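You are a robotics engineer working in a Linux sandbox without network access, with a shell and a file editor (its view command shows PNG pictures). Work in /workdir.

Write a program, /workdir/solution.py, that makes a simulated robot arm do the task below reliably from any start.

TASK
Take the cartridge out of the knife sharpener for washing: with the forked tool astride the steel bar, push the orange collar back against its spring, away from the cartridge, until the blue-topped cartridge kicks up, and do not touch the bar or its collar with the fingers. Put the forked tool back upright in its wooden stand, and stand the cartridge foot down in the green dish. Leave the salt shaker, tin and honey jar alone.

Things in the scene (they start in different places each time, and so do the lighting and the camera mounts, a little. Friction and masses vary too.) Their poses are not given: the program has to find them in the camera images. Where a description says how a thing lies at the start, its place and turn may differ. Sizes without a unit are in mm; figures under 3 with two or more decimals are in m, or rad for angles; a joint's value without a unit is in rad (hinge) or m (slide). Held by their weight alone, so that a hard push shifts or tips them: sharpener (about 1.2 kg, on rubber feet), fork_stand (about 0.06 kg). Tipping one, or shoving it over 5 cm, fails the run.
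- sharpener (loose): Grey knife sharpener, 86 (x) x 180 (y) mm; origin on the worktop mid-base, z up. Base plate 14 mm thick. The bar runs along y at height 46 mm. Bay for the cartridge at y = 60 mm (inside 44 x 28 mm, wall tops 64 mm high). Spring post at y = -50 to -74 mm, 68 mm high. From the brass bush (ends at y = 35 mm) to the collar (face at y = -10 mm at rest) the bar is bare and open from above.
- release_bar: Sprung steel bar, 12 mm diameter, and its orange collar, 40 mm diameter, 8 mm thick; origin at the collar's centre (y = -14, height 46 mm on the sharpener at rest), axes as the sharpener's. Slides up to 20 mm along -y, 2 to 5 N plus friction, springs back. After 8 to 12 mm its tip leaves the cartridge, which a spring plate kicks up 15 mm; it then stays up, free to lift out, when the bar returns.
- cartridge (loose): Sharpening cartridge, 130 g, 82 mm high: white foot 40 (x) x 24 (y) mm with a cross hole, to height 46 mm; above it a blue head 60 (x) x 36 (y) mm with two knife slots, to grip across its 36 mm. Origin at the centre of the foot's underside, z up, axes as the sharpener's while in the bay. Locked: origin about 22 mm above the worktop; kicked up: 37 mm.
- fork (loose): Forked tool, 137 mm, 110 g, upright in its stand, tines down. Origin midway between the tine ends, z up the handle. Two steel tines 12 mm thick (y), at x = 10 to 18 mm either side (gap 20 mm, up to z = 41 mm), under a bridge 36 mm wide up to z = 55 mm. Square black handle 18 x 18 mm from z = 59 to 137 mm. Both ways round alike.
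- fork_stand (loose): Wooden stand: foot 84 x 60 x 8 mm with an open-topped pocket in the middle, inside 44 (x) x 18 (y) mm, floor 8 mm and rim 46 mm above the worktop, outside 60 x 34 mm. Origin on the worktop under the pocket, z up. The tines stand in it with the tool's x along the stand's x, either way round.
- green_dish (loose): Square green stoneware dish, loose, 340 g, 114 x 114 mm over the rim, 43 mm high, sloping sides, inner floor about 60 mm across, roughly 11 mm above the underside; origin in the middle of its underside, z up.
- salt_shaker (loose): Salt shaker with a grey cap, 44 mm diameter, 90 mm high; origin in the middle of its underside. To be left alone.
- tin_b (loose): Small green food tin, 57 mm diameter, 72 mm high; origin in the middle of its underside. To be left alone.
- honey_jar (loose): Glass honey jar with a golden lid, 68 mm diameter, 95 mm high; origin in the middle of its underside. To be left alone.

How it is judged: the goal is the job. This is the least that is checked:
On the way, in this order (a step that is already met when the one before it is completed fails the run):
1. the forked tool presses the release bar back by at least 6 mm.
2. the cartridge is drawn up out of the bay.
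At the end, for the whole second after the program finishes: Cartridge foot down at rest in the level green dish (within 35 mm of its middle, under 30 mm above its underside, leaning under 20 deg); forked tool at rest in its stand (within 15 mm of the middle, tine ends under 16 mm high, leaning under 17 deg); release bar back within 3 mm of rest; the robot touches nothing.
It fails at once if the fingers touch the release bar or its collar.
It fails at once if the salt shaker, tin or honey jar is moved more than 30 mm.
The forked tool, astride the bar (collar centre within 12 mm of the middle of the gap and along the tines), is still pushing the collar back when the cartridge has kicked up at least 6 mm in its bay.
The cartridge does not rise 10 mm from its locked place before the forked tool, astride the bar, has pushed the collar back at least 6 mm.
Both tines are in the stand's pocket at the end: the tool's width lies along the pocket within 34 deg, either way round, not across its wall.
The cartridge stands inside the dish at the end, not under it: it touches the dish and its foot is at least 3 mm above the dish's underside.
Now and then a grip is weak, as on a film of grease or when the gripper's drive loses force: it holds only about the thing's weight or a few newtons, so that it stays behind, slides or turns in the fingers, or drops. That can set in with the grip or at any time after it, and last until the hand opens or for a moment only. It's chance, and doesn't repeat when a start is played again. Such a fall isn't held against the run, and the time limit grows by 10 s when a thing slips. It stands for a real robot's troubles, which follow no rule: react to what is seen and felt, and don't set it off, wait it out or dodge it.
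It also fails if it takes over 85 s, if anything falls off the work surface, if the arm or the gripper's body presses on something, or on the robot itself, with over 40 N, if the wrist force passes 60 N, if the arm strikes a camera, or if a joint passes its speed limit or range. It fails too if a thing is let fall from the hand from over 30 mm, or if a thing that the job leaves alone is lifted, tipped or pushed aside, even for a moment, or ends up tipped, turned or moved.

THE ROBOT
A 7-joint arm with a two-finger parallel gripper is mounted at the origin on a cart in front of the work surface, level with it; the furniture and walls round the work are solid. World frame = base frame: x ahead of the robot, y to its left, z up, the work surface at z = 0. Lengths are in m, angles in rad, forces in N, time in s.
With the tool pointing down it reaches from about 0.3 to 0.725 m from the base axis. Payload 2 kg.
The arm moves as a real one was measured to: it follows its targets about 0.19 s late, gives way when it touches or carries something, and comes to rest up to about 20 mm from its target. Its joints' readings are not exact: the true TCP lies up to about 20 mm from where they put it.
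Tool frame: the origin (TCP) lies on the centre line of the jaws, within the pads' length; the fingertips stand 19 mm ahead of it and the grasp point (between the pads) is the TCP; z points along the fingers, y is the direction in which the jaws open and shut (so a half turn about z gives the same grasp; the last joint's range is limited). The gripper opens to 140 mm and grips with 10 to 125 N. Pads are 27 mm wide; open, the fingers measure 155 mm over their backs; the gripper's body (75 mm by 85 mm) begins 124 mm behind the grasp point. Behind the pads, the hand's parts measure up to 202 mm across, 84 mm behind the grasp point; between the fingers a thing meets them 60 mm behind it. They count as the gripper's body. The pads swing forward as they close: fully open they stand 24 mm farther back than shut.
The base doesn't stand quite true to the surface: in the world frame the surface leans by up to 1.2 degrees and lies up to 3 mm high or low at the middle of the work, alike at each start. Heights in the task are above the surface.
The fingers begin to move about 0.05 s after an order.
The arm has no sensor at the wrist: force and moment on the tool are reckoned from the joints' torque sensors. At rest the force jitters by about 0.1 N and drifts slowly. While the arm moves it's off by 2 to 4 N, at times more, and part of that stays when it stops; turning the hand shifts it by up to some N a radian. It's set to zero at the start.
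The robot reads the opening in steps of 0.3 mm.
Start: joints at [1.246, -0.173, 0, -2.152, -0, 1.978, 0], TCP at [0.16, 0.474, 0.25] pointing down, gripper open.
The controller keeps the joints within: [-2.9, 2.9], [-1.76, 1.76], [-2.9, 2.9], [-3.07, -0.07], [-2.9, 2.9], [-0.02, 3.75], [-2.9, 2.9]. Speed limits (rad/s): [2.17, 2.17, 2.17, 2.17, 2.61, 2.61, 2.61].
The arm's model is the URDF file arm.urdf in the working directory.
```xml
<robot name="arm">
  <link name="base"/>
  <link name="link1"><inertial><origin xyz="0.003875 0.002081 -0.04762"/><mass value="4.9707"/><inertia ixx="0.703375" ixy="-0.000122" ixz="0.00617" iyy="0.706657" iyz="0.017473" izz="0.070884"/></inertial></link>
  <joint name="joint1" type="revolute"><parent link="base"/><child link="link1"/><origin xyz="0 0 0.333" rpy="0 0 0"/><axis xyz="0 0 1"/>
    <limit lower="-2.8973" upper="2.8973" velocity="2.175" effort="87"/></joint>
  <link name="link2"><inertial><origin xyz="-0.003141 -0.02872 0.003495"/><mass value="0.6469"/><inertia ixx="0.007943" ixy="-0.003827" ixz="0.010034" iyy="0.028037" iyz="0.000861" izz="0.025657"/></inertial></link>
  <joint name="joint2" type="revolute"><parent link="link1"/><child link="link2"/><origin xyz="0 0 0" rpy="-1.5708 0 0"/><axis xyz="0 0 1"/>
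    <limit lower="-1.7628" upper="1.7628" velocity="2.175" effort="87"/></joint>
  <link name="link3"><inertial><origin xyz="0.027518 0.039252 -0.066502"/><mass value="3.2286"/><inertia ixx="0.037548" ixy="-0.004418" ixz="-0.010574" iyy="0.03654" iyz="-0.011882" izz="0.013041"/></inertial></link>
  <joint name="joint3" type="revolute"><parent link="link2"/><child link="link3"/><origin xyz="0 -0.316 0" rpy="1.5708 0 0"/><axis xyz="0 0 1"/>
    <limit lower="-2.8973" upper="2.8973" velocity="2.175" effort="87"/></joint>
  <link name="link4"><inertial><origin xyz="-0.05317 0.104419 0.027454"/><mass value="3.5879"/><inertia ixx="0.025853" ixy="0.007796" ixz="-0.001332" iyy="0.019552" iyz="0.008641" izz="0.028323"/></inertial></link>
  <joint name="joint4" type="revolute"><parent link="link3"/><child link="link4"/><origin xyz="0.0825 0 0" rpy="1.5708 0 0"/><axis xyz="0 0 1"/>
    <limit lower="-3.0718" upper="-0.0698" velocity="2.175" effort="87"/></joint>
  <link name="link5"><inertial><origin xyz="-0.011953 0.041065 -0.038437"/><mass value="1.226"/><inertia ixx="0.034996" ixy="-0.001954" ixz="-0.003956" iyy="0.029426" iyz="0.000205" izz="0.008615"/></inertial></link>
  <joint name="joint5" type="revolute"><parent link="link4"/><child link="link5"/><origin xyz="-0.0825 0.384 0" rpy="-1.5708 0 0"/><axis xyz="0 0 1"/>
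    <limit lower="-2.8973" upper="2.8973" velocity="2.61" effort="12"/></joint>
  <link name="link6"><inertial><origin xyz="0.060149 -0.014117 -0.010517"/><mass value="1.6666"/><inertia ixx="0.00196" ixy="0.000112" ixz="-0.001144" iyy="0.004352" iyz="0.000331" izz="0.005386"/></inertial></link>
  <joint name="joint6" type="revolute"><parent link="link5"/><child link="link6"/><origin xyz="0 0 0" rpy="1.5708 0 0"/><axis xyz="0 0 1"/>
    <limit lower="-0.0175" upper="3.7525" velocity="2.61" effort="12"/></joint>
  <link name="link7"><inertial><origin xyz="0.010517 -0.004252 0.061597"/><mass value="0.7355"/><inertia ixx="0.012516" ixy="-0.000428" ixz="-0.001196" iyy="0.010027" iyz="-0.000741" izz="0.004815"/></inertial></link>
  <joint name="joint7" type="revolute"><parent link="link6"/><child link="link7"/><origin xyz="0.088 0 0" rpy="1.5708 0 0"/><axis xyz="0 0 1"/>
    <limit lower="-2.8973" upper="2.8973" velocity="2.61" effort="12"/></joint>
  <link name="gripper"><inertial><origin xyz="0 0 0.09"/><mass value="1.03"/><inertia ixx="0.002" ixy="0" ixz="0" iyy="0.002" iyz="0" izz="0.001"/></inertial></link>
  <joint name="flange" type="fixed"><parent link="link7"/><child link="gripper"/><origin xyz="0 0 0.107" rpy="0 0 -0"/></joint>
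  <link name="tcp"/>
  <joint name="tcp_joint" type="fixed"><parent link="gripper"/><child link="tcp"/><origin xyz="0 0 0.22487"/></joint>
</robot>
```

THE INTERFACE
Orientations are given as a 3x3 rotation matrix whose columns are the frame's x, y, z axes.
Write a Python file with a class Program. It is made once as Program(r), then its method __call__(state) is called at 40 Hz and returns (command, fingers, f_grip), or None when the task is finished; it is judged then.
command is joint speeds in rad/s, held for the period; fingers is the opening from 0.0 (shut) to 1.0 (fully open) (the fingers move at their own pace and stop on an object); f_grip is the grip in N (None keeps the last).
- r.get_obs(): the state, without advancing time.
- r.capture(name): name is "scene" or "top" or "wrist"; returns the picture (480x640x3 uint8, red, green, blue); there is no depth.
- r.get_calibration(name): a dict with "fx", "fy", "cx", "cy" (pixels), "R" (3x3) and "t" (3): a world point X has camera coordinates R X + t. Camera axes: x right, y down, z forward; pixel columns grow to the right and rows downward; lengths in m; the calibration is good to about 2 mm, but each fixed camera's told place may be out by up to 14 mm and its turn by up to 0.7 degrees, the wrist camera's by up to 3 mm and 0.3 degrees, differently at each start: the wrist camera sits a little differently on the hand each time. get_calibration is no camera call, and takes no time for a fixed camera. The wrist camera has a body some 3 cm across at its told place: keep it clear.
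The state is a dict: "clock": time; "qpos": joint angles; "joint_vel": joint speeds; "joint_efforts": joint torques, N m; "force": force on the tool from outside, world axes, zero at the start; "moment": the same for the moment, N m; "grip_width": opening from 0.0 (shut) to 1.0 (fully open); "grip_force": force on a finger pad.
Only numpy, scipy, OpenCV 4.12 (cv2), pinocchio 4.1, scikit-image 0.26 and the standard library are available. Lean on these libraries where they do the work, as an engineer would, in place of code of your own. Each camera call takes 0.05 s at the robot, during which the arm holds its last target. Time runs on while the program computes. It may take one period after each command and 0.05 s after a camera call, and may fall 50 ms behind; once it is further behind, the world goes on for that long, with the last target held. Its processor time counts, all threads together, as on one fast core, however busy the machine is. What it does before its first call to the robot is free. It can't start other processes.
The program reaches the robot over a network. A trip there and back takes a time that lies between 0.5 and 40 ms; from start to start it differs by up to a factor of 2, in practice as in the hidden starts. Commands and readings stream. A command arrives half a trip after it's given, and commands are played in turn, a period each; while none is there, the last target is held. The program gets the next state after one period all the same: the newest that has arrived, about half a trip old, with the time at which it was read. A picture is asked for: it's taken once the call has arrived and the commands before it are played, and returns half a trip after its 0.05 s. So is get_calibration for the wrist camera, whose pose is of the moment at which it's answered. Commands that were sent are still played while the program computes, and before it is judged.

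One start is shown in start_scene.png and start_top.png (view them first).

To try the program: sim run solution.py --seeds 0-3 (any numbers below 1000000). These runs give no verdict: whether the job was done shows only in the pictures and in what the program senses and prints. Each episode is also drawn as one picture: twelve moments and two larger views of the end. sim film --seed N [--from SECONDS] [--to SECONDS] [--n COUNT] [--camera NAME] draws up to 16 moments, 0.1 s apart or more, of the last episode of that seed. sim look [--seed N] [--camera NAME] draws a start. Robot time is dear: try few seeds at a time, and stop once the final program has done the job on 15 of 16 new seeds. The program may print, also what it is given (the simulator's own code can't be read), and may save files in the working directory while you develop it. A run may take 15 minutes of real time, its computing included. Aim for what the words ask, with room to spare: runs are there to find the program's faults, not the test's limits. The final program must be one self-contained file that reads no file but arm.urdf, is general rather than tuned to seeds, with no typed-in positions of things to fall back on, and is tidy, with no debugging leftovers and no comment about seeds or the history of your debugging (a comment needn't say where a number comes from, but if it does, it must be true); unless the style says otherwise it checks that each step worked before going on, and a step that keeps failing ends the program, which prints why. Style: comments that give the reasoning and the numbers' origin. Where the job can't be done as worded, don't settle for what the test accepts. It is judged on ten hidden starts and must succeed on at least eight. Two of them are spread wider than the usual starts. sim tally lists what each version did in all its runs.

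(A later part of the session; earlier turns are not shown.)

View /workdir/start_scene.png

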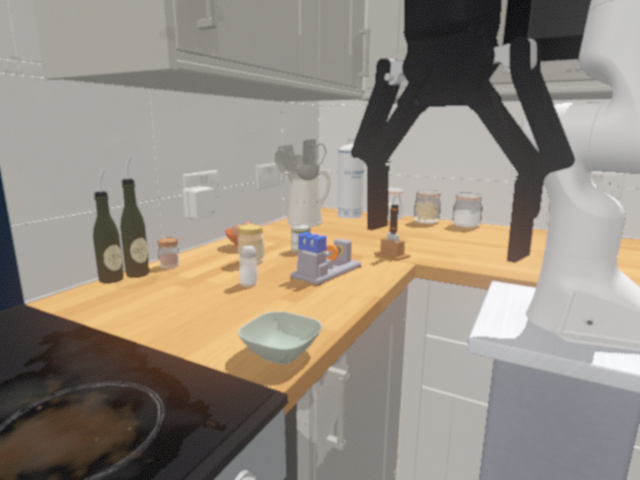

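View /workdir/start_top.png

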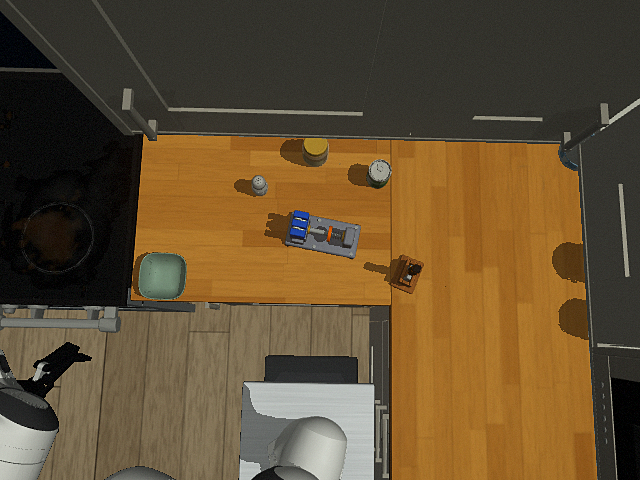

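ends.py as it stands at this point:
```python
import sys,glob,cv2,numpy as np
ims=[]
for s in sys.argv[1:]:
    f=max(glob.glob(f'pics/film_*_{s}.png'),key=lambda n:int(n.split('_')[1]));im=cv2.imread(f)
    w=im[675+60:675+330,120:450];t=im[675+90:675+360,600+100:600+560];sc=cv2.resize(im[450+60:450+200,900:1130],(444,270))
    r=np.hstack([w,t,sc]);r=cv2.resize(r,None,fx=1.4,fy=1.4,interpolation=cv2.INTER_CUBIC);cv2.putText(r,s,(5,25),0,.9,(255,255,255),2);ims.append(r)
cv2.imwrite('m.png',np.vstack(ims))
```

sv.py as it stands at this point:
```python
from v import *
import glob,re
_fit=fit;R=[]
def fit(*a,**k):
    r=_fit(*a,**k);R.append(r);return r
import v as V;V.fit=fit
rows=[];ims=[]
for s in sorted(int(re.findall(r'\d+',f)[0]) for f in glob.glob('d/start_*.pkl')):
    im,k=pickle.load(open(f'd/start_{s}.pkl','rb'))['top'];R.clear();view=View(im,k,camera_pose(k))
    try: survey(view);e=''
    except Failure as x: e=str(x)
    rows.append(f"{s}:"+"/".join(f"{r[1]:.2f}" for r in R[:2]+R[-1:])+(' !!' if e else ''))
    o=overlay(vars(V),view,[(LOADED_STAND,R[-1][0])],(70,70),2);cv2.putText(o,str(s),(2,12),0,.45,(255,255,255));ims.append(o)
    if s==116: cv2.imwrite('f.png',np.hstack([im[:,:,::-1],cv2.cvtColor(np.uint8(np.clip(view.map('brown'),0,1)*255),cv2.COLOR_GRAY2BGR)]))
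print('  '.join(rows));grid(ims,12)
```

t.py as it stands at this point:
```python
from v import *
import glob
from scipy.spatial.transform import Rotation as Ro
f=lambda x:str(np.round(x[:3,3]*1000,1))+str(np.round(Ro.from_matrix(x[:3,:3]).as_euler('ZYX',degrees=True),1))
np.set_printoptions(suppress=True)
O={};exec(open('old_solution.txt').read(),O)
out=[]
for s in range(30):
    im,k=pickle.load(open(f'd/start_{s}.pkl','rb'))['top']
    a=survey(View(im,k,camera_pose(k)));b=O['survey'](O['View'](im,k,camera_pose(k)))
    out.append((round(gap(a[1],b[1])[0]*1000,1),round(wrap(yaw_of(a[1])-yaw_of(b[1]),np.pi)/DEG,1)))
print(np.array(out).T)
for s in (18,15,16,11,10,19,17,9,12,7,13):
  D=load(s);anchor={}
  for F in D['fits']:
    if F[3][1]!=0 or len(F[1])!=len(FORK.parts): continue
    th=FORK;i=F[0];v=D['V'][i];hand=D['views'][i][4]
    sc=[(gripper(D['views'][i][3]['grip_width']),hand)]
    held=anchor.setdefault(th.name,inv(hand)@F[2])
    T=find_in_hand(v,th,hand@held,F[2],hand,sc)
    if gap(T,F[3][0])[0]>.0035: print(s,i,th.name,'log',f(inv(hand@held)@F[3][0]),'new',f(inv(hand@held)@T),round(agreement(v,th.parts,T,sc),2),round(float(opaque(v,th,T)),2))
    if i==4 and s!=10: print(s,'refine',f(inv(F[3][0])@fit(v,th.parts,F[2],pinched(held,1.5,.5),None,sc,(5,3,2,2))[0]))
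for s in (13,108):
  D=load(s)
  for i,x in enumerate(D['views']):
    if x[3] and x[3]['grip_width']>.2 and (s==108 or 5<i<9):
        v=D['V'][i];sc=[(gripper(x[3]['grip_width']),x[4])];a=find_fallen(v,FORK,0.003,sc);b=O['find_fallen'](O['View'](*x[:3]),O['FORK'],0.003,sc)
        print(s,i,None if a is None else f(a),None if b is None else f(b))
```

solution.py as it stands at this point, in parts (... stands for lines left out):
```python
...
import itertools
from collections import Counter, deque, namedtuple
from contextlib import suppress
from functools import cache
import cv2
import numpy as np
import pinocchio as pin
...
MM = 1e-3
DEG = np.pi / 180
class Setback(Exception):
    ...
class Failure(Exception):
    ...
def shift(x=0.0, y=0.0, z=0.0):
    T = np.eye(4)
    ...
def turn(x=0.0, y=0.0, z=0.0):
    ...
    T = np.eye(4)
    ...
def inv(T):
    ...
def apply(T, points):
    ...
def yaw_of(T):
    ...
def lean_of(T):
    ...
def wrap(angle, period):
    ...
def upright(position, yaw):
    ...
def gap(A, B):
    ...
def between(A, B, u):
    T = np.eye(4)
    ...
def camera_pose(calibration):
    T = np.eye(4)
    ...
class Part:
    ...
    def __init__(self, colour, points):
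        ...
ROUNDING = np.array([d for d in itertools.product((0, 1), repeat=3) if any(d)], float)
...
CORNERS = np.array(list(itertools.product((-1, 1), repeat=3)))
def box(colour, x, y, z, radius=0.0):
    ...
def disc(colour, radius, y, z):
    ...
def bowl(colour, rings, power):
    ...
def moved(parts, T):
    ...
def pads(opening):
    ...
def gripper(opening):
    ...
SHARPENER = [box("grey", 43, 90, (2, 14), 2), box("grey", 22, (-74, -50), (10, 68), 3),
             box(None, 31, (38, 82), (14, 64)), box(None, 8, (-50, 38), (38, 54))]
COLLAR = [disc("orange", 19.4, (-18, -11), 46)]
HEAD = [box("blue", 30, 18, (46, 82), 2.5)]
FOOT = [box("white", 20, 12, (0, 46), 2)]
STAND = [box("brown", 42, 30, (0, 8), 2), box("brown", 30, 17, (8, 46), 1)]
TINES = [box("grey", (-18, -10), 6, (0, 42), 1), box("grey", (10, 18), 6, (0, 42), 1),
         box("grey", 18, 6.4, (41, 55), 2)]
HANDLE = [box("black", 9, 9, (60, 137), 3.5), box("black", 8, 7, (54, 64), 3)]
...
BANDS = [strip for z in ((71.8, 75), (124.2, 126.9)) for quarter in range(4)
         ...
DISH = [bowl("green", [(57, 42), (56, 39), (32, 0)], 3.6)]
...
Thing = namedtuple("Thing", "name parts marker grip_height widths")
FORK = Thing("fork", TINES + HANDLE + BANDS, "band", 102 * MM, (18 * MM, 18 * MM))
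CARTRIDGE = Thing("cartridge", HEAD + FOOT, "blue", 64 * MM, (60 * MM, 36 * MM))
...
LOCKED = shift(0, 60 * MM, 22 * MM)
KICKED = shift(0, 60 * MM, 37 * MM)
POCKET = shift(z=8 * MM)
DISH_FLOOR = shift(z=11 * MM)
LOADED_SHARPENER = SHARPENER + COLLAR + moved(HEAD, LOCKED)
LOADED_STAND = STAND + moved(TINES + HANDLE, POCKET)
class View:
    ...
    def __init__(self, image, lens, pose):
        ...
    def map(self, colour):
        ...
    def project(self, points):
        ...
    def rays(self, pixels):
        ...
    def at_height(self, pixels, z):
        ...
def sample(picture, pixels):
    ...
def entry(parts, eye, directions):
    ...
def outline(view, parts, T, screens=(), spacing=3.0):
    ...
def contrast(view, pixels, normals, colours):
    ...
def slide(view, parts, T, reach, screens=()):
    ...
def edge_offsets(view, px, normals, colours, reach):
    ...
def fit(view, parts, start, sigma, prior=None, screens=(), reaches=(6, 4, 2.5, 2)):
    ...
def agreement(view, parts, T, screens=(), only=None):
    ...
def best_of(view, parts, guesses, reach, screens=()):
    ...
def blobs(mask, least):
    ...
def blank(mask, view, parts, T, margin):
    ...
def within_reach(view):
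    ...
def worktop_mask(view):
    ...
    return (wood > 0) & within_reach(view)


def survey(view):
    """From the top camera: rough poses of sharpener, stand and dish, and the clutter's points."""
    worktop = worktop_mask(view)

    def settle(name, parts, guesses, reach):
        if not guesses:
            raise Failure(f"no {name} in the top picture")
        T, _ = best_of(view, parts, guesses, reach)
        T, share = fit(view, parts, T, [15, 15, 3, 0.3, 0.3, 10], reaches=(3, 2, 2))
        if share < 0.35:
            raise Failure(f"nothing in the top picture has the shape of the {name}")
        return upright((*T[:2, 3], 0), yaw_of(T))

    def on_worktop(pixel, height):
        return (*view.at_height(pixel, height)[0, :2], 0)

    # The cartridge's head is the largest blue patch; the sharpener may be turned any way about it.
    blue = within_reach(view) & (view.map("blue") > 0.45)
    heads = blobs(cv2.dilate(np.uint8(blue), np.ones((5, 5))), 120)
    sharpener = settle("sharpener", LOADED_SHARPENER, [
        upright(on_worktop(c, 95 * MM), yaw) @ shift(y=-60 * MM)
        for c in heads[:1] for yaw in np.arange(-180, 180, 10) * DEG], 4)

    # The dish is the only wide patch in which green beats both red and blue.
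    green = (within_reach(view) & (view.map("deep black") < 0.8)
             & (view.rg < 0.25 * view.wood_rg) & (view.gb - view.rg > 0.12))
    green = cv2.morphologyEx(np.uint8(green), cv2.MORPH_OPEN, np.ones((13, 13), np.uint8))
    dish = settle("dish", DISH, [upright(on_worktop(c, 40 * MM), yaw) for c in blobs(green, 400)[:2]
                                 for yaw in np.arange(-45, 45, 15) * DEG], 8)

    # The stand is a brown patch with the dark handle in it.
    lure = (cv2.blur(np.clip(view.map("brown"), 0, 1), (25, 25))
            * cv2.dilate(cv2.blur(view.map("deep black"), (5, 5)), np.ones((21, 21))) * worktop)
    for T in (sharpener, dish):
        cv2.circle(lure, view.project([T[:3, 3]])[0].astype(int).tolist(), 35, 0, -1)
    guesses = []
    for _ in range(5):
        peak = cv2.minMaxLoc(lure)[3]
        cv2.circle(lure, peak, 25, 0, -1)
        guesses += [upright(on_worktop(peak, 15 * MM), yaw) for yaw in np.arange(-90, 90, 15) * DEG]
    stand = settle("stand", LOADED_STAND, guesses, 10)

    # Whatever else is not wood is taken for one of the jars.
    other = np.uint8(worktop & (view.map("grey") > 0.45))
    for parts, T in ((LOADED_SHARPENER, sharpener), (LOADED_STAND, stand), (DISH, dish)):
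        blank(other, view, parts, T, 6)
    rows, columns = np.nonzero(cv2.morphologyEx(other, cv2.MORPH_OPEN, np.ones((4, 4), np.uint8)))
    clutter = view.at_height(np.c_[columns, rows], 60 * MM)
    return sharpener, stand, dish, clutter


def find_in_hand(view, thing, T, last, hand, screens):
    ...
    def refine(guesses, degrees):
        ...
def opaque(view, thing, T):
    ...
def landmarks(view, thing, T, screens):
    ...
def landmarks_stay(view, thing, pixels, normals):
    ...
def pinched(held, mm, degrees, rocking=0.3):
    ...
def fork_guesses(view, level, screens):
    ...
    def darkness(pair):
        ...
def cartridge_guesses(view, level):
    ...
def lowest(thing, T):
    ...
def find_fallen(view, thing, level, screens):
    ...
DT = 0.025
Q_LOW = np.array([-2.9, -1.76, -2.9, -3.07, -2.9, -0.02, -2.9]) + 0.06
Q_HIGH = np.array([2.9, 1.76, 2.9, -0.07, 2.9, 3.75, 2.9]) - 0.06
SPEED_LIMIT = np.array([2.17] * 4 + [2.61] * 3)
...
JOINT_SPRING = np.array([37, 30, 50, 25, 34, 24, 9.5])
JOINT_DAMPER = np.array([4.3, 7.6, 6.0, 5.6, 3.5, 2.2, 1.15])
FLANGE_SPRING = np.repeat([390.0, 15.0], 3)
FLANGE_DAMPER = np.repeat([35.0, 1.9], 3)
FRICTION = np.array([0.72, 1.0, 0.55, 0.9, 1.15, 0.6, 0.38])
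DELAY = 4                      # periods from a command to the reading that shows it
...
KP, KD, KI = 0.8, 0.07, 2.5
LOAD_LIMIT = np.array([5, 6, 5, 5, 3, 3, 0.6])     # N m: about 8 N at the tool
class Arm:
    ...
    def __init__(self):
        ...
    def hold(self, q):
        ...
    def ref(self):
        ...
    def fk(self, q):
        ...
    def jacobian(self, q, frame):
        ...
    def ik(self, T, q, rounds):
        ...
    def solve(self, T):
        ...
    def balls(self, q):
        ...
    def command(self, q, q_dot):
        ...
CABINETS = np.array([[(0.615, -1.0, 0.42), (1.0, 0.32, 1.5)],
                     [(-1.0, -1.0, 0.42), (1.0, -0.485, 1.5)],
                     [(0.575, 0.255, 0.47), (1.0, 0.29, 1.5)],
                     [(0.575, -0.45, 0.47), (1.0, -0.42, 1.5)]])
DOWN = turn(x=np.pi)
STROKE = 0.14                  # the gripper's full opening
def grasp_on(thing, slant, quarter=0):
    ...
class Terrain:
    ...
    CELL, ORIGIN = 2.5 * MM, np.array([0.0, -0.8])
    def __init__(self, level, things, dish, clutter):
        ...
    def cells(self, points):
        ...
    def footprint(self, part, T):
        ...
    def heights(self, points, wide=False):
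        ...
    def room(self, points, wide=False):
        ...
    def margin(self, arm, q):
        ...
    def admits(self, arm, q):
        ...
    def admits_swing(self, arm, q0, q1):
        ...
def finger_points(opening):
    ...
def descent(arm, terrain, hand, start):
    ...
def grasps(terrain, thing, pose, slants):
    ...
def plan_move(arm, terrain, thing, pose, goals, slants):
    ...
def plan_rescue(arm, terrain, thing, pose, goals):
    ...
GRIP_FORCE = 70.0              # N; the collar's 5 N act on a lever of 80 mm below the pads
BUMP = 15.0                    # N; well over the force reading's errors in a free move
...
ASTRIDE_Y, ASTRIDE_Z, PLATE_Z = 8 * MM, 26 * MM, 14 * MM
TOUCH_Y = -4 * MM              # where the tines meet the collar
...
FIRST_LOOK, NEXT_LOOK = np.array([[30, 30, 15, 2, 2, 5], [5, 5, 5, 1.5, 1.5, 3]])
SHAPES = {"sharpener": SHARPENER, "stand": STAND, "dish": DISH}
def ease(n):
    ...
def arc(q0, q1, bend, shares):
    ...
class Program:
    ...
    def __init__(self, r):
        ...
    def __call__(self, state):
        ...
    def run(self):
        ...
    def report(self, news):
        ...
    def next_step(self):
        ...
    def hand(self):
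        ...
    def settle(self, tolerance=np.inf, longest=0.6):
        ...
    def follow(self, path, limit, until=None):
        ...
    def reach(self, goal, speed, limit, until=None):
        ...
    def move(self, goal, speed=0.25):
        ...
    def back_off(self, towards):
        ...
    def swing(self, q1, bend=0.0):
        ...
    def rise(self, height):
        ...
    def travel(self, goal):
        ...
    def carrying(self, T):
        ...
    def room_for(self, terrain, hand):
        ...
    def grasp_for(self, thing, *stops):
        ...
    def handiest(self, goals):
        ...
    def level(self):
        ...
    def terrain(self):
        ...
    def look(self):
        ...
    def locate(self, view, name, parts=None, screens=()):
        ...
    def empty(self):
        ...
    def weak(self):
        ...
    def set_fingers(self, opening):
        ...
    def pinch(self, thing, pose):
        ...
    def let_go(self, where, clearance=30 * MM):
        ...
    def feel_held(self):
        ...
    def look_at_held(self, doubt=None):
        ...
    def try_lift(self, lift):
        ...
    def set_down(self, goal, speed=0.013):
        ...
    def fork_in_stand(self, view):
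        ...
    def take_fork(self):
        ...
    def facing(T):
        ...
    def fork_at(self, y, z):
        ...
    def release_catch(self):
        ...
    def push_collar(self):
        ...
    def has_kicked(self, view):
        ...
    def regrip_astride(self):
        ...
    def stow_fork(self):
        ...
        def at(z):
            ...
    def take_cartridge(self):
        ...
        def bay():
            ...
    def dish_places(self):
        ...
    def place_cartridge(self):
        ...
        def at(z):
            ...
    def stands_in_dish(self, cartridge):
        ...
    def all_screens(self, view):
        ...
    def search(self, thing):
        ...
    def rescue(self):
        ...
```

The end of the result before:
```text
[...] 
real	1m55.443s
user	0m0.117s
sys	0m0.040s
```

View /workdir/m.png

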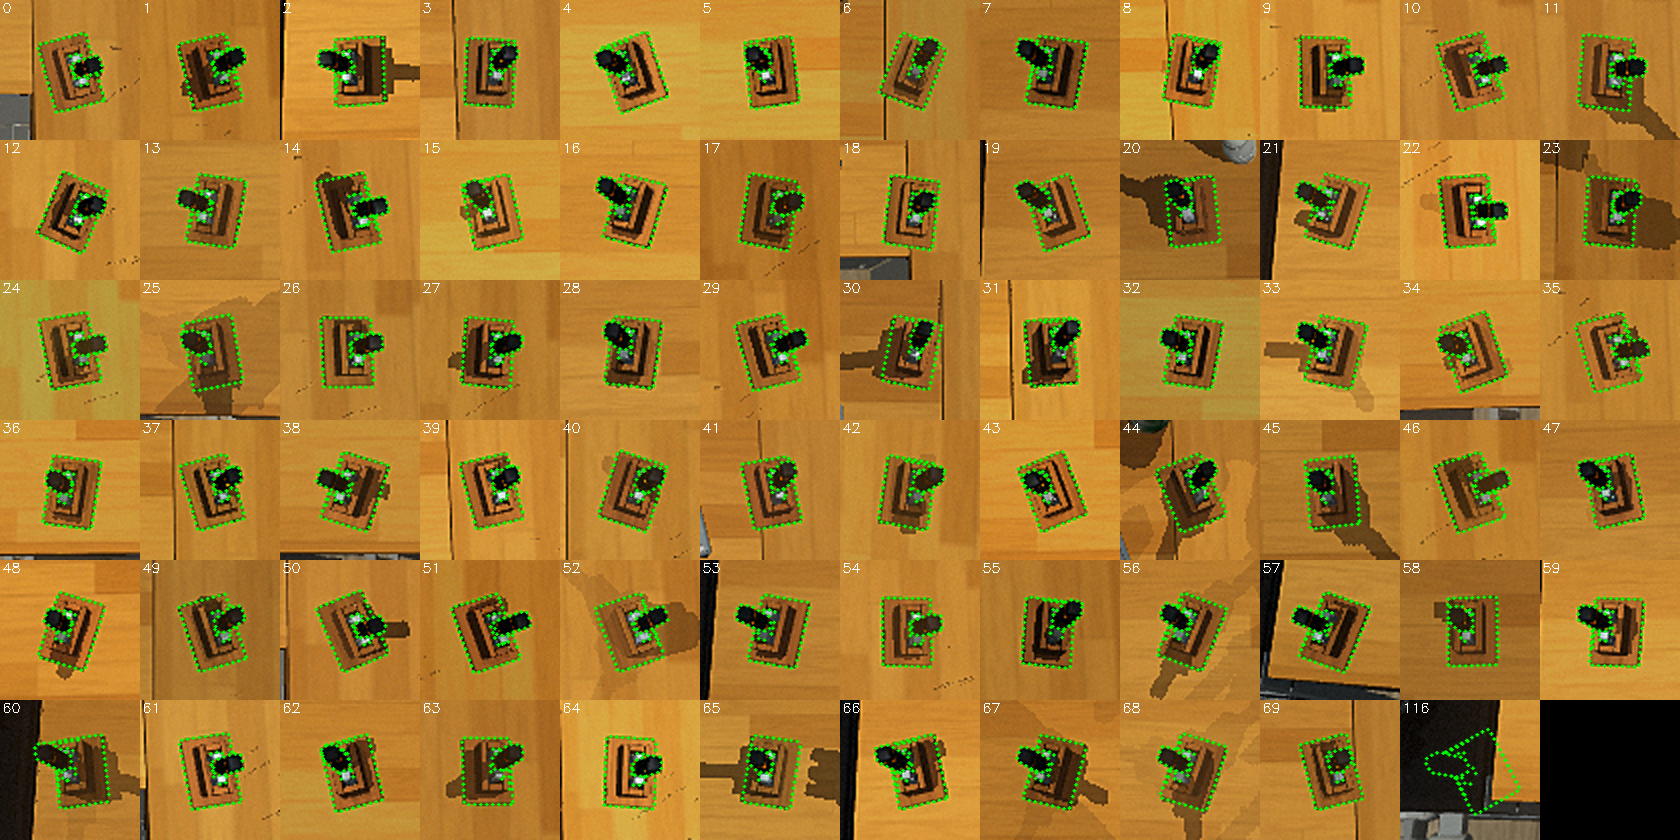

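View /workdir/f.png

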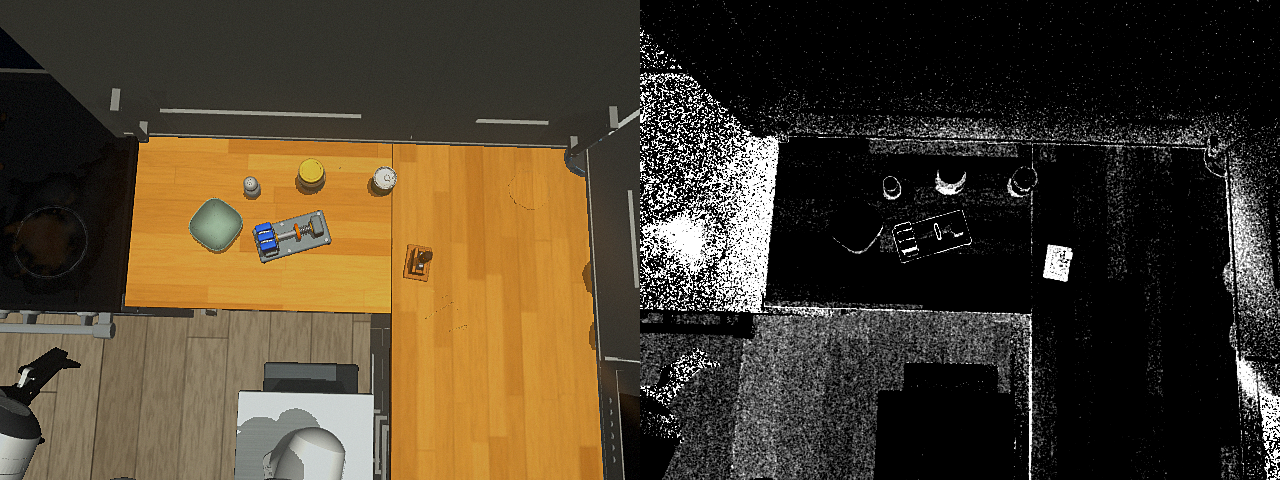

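```bash
cd /workdir && python3 - <<'E'
s=open('find.py').read()
a=s.index("    def settle(name");b=s.index("    # Whatever else is not wood")
new='''    def settle(name, parts, spots, height, yaws, reach, origin=np.eye(4)):
        """The best fit round any of the spots, which show a point at origin and at this height."""
        best, most = None, 0.5
        for spot in spots:
            x, y, _ = view.at_height(spot, height)[0]
            guesses = [upright((x, y, 0), yaw * DEG) @ inv(origin) for yaw in yaws]
            T, _ = best_of(view, parts, guesses, reach)
            T, share = fit(view, parts, T, [15, 15, 3, 0.3, 0.3, 10], reaches=(3, 2, 2))
            if share > most:
                best, most = T, share
            if most > 0.85:                    # true matches reach 0.9, false ones about 0.4
                break
        if best is None:
            raise Failure(f"nothing in the top picture has the shape of the {name}")
        return upright((*best[:2, 3], 0), yaw_of(best))

    # The cartridge's head is a blue patch; the sharpener may be turned any way about it.
    blue = cv2.dilate(np.uint8(within_reach(view) & (view.map("blue") > 0.45)), np.ones((5, 5)))
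    sharpener = settle("sharpener", LOADED_SHARPENER, blobs(blue, 120)[:3], 95 * MM,
                       range(-180, 180, 10), 4, shift(y=60 * MM))

    # The dish is the only wide patch in which green beats both red and blue.
    green = (within_reach(view) & (view.map("deep black") < 0.8)
             & (view.rg < 0.25 * view.wood_rg) & (view.gb - view.rg > 0.12))
    green = cv2.morphologyEx(np.uint8(green), cv2.MORPH_OPEN, np.ones((13, 13), np.uint8))
    dish = settle("dish", DISH, blobs(green, 400)[:3], 40 * MM, range(-45, 45, 15), 8)

    # The stand is a brown patch with the dark handle in it. The hob's noise is brown too, so only
    # what is on the worktop and not black itself is counted.
    brown = np.clip(view.map("brown"), 0, 1) * worktop * (view.map("deep black") < 0.8)
    handle = cv2.dilate(cv2.blur(view.map("black"), (5, 5)), np.ones((21, 21)))
    lure = cv2.blur(brown, (25, 25)) * handle * worktop
    for T in (sharpener, dish):
        cv2.circle(lure, view.project([T[:3, 3]])[0].astype(int).tolist(), 35, 0, -1)
    peaks = []
    for _ in range(12):
        peaks.append(cv2.minMaxLoc(lure)[3])
        cv2.circle(lure, peaks[-1], 25, 0, -1)
    stand = settle("stand", LOADED_STAND, peaks, 15 * MM, range(-90, 90, 15), 10)

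'''
open('find.py','w').write(s[:a]+new+s[b:])
E
cat head.py vis.py find.py arm.py plan.py task.py > solution.py
python3 - <<'E'
s=open('/workdir/sv.py').read()
s=s.replace('for r in R[:2]+R[-1:])','for r in R)')
open('/workdir/sv.py','w').write(s)
E
python3 sv.py
cat > t.py <<'E'
import re,glob,pickle
src=open('solution.py').read().replace("if most > 0.85:","SH.append((name,share))\n            if 0:").replace("        peaks.append(cv2.minMaxLoc(lure)[3])","        peaks.append(cv2.minMaxLoc(lure)[3]);LU.append(lure.max())")
SH=[];LU=[];exec(src)
O={};exec(open('old_solution.txt').read(),O)
fal=[];rat=[];g=[];gr=[]
for f in glob.glob('d/start_*.pkl'):
    im,k=pickle.load(open(f,'rb'))['top'];SH.clear();LU.clear();a=survey(View(im,k,camera_pose(k)))
    st=[s for n,s in SH if n=='stand'];fal.append(max(st[1:]));rat.append(LU[1]/LU[0]);gr.append(len(SH)-12)
    if '116' not in f:
        b=O['survey'](O['View'](im,k,camera_pose(k)));g.append(max(gap(a[i],b[i])[0] for i in range(3)))
print(np.sort(fal).round(2)[::-1][:15],np.sort(rat).round(2)[::-1][:10],max(g),gr)
E
python3 t.py
```

```text
0:1.00/1.00/0.95  1:0.99/1.00/0.97  2:1.00/1.00/0.98  3:1.00/1.00/0.94  4:0.91/1.00/0.95  5:0.99/1.00/0.93  6:1.00/1.00/0.98  7:0.99/1.00/0.97  8:1.00/1.00/0.93  9:0.99/1.00/1.00  10:0.98/1.00/0.99  11:1.00/1.00/0.92  12:1.00/1.00/0.93  13:0.99/1.00/0.94  14:1.00/1.00/0.99  15:0.92/1.00/0.93  16:1.00/1.00/1.00  17:0.88/1.00/0.91  18:0.95/1.00/0.96  19:0.98/1.00/0.95  20:0.98/1.00/0.91  21:0.93/1.00/0.97  22:1.00/1.00/0.91  23:1.00/1.00/0.95  24:0.98/0.98/0.92  25:0.93/1.00/0.93  26:0.99/1.00/0.95  27:1.00/1.00/0.95  28:1.00/1.00/0.96  29:0.99/1.00/0.98  30:0.99/1.00/0.98  31:0.99/1.00/0.91  32:1.00/1.00/0.95  33:1.00/1.00/1.00  34:0.97/1.00/0.93  35:0.99/1.00/0.92  36:0.99/1.00/0.93  37:1.00/1.00/1.00  38:0.95/1.00/1.00  39:1.00/1.00/1.00  40:0.92/1.00/0.97  41:0.95/1.00/0.91  42:0.96/1.00/0.90  43:1.00/1.00/0.93  44:0.99/1.00/0.98  45:1.00/1.00/0.95  46:0.99/1.00/0.97  47:1.00/1.00/0.95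  48:1.00/1.00/0.96  49:0.96/1.00/0.93  50:1.00/1.00/0.93  51:1.00/1.00/1.00  52:1.00/1.00/0.98  53:1.00/1.00/0.96  54:0.92/1.00/0.97  55:0.99/1.00/0.93  56:1.00/1.00/0.92  57:0.99/1.00/1.00  58:0.98/1.00/0.93  59:1.00/1.00/0.98  60:1.00/1.00/0.88  61:1.00/1.00/0.97  62:0.96/1.00/0.95  63:0.97/1.00/0.93  64:0.98/1.00/0.98  65:1.00/1.00/0.94  66:1.00/1.00/0.90  67:0.99/1.00/0.97  68:1.00/1.00/0.95  69:0.96/1.00/0.93  116:0.92/1.00/0.93
[0.92 0.8  0.79 0.76 0.73 0.67 0.62 0.62 0.62 0.6  0.57 0.56 0.55 0.55
 0.55] [0.88 0.61 0.6  0.54 0.52 0.5  0.46 0.45 0.44 0.44] 0.0011301621253421135 [2, 2, 2, 2, 2, 2, 2, 2, 2, 2, 2, 2, 2, 2, 2, 2, 2, 2, 2, 2, 2, 2, 2, 2, 2, 3, 2, 3, 2, 2, 2, 2, 2, 2, 2, 2, 2, 2, 2, 2, 2, 2, 2, 2, 2, 2, 2, 2, 2, 2, 2, 2, 2, 2, 2, 2, 2, 2, 2, 2, 2, 2, 2, 2, 2, 2, 2, 2, 2, 2, 2]
```

```bash
cd /workdir && sed -i 's/SH.append((name,share))/SH.append((name,share if name!="stand" or best is None or gap(best,T)[0]>.01 else 0))/' t.py && sed -i "s/'\"stand\"'/'stand'/; s/name!=\"stand\"/name!='stand'/" t.py && python3 t.py | head -1
sed -i 's/if most > 0.85:                    # true matches reach 0.9, false ones about 0.4/if most > 0.85:                    # as good as a true match gets: look no further/' find.py
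cat head.py vis.py find.py arm.py plan.py task.py > solution.py; python3 ends.py 117 118 119; cp m.png f.png; md5sum solution.py;  sim run solution.py --seeds 116 | grep -v drawn; sim run solution.py --seeds 120-123 | grep -v drawn; python3 ends.py 116 120 121 122 123
```

View /workdir/f.png

View /workdir/m.png

```text
[0.92 0.8  0.79 0.76 0.73 0.67 0.62 0.62 0.62 0.6  0.57 0.56 0.55 0.55
a2ad24720e245cbcc3f2d3cc1c5ab0b6  solution.py
seed 116: ran (38.43 s, 0.11 s of it while the program computed)
  peaks (forces smoothed over 0.04 s; joint_speed as a share of its limit): {'wrist_N': 4.54, 'joint_speed': 0.55}
  printed:
    32.4 s: the cartridge has slipped by 7 mm.
    Done: the fork is in its stand and the cartridge stands in the dish.
1 run
seed 120: ran (38.03 s)
  peaks (forces smoothed over 0.04 s; joint_speed as a share of its limit): {'wrist_N': 4.58, 'joint_speed': 0.55}
  printed:
    Done: the fork is in its stand and the cartridge stands in the dish.
seed 121: ran (35.75 s)
  peaks (forces smoothed over 0.04 s; joint_speed as a share of its limit): {'wrist_N': 4.5, 'joint_speed': 0.5}
  printed:
    Done: the fork is in its stand and the cartridge stands in the dish.
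seed 122: ran (40.63 s, 0.17 s of it while the program computed)
  peaks (forces smoothed over 0.04 s; joint_speed as a share of its limit): {'wrist_N': 4.49, 'joint_speed': 0.53}
  printed:
    5.9 s: take_fork: the grip on the fork does not hold.
    Done: the fork is in its stand and the cartridge stands in the dish.
seed 123: ran (36.9 s, 0.05 s of it while the program computed)
  peaks (forces smoothed over 0.04 s; joint_speed as a share of its limit): {'wrist_N': 4.73, 'joint_speed': 0.55}
  printed:
    Done: the fork is in its stand and the cartridge stands in the dish.
4 run
```

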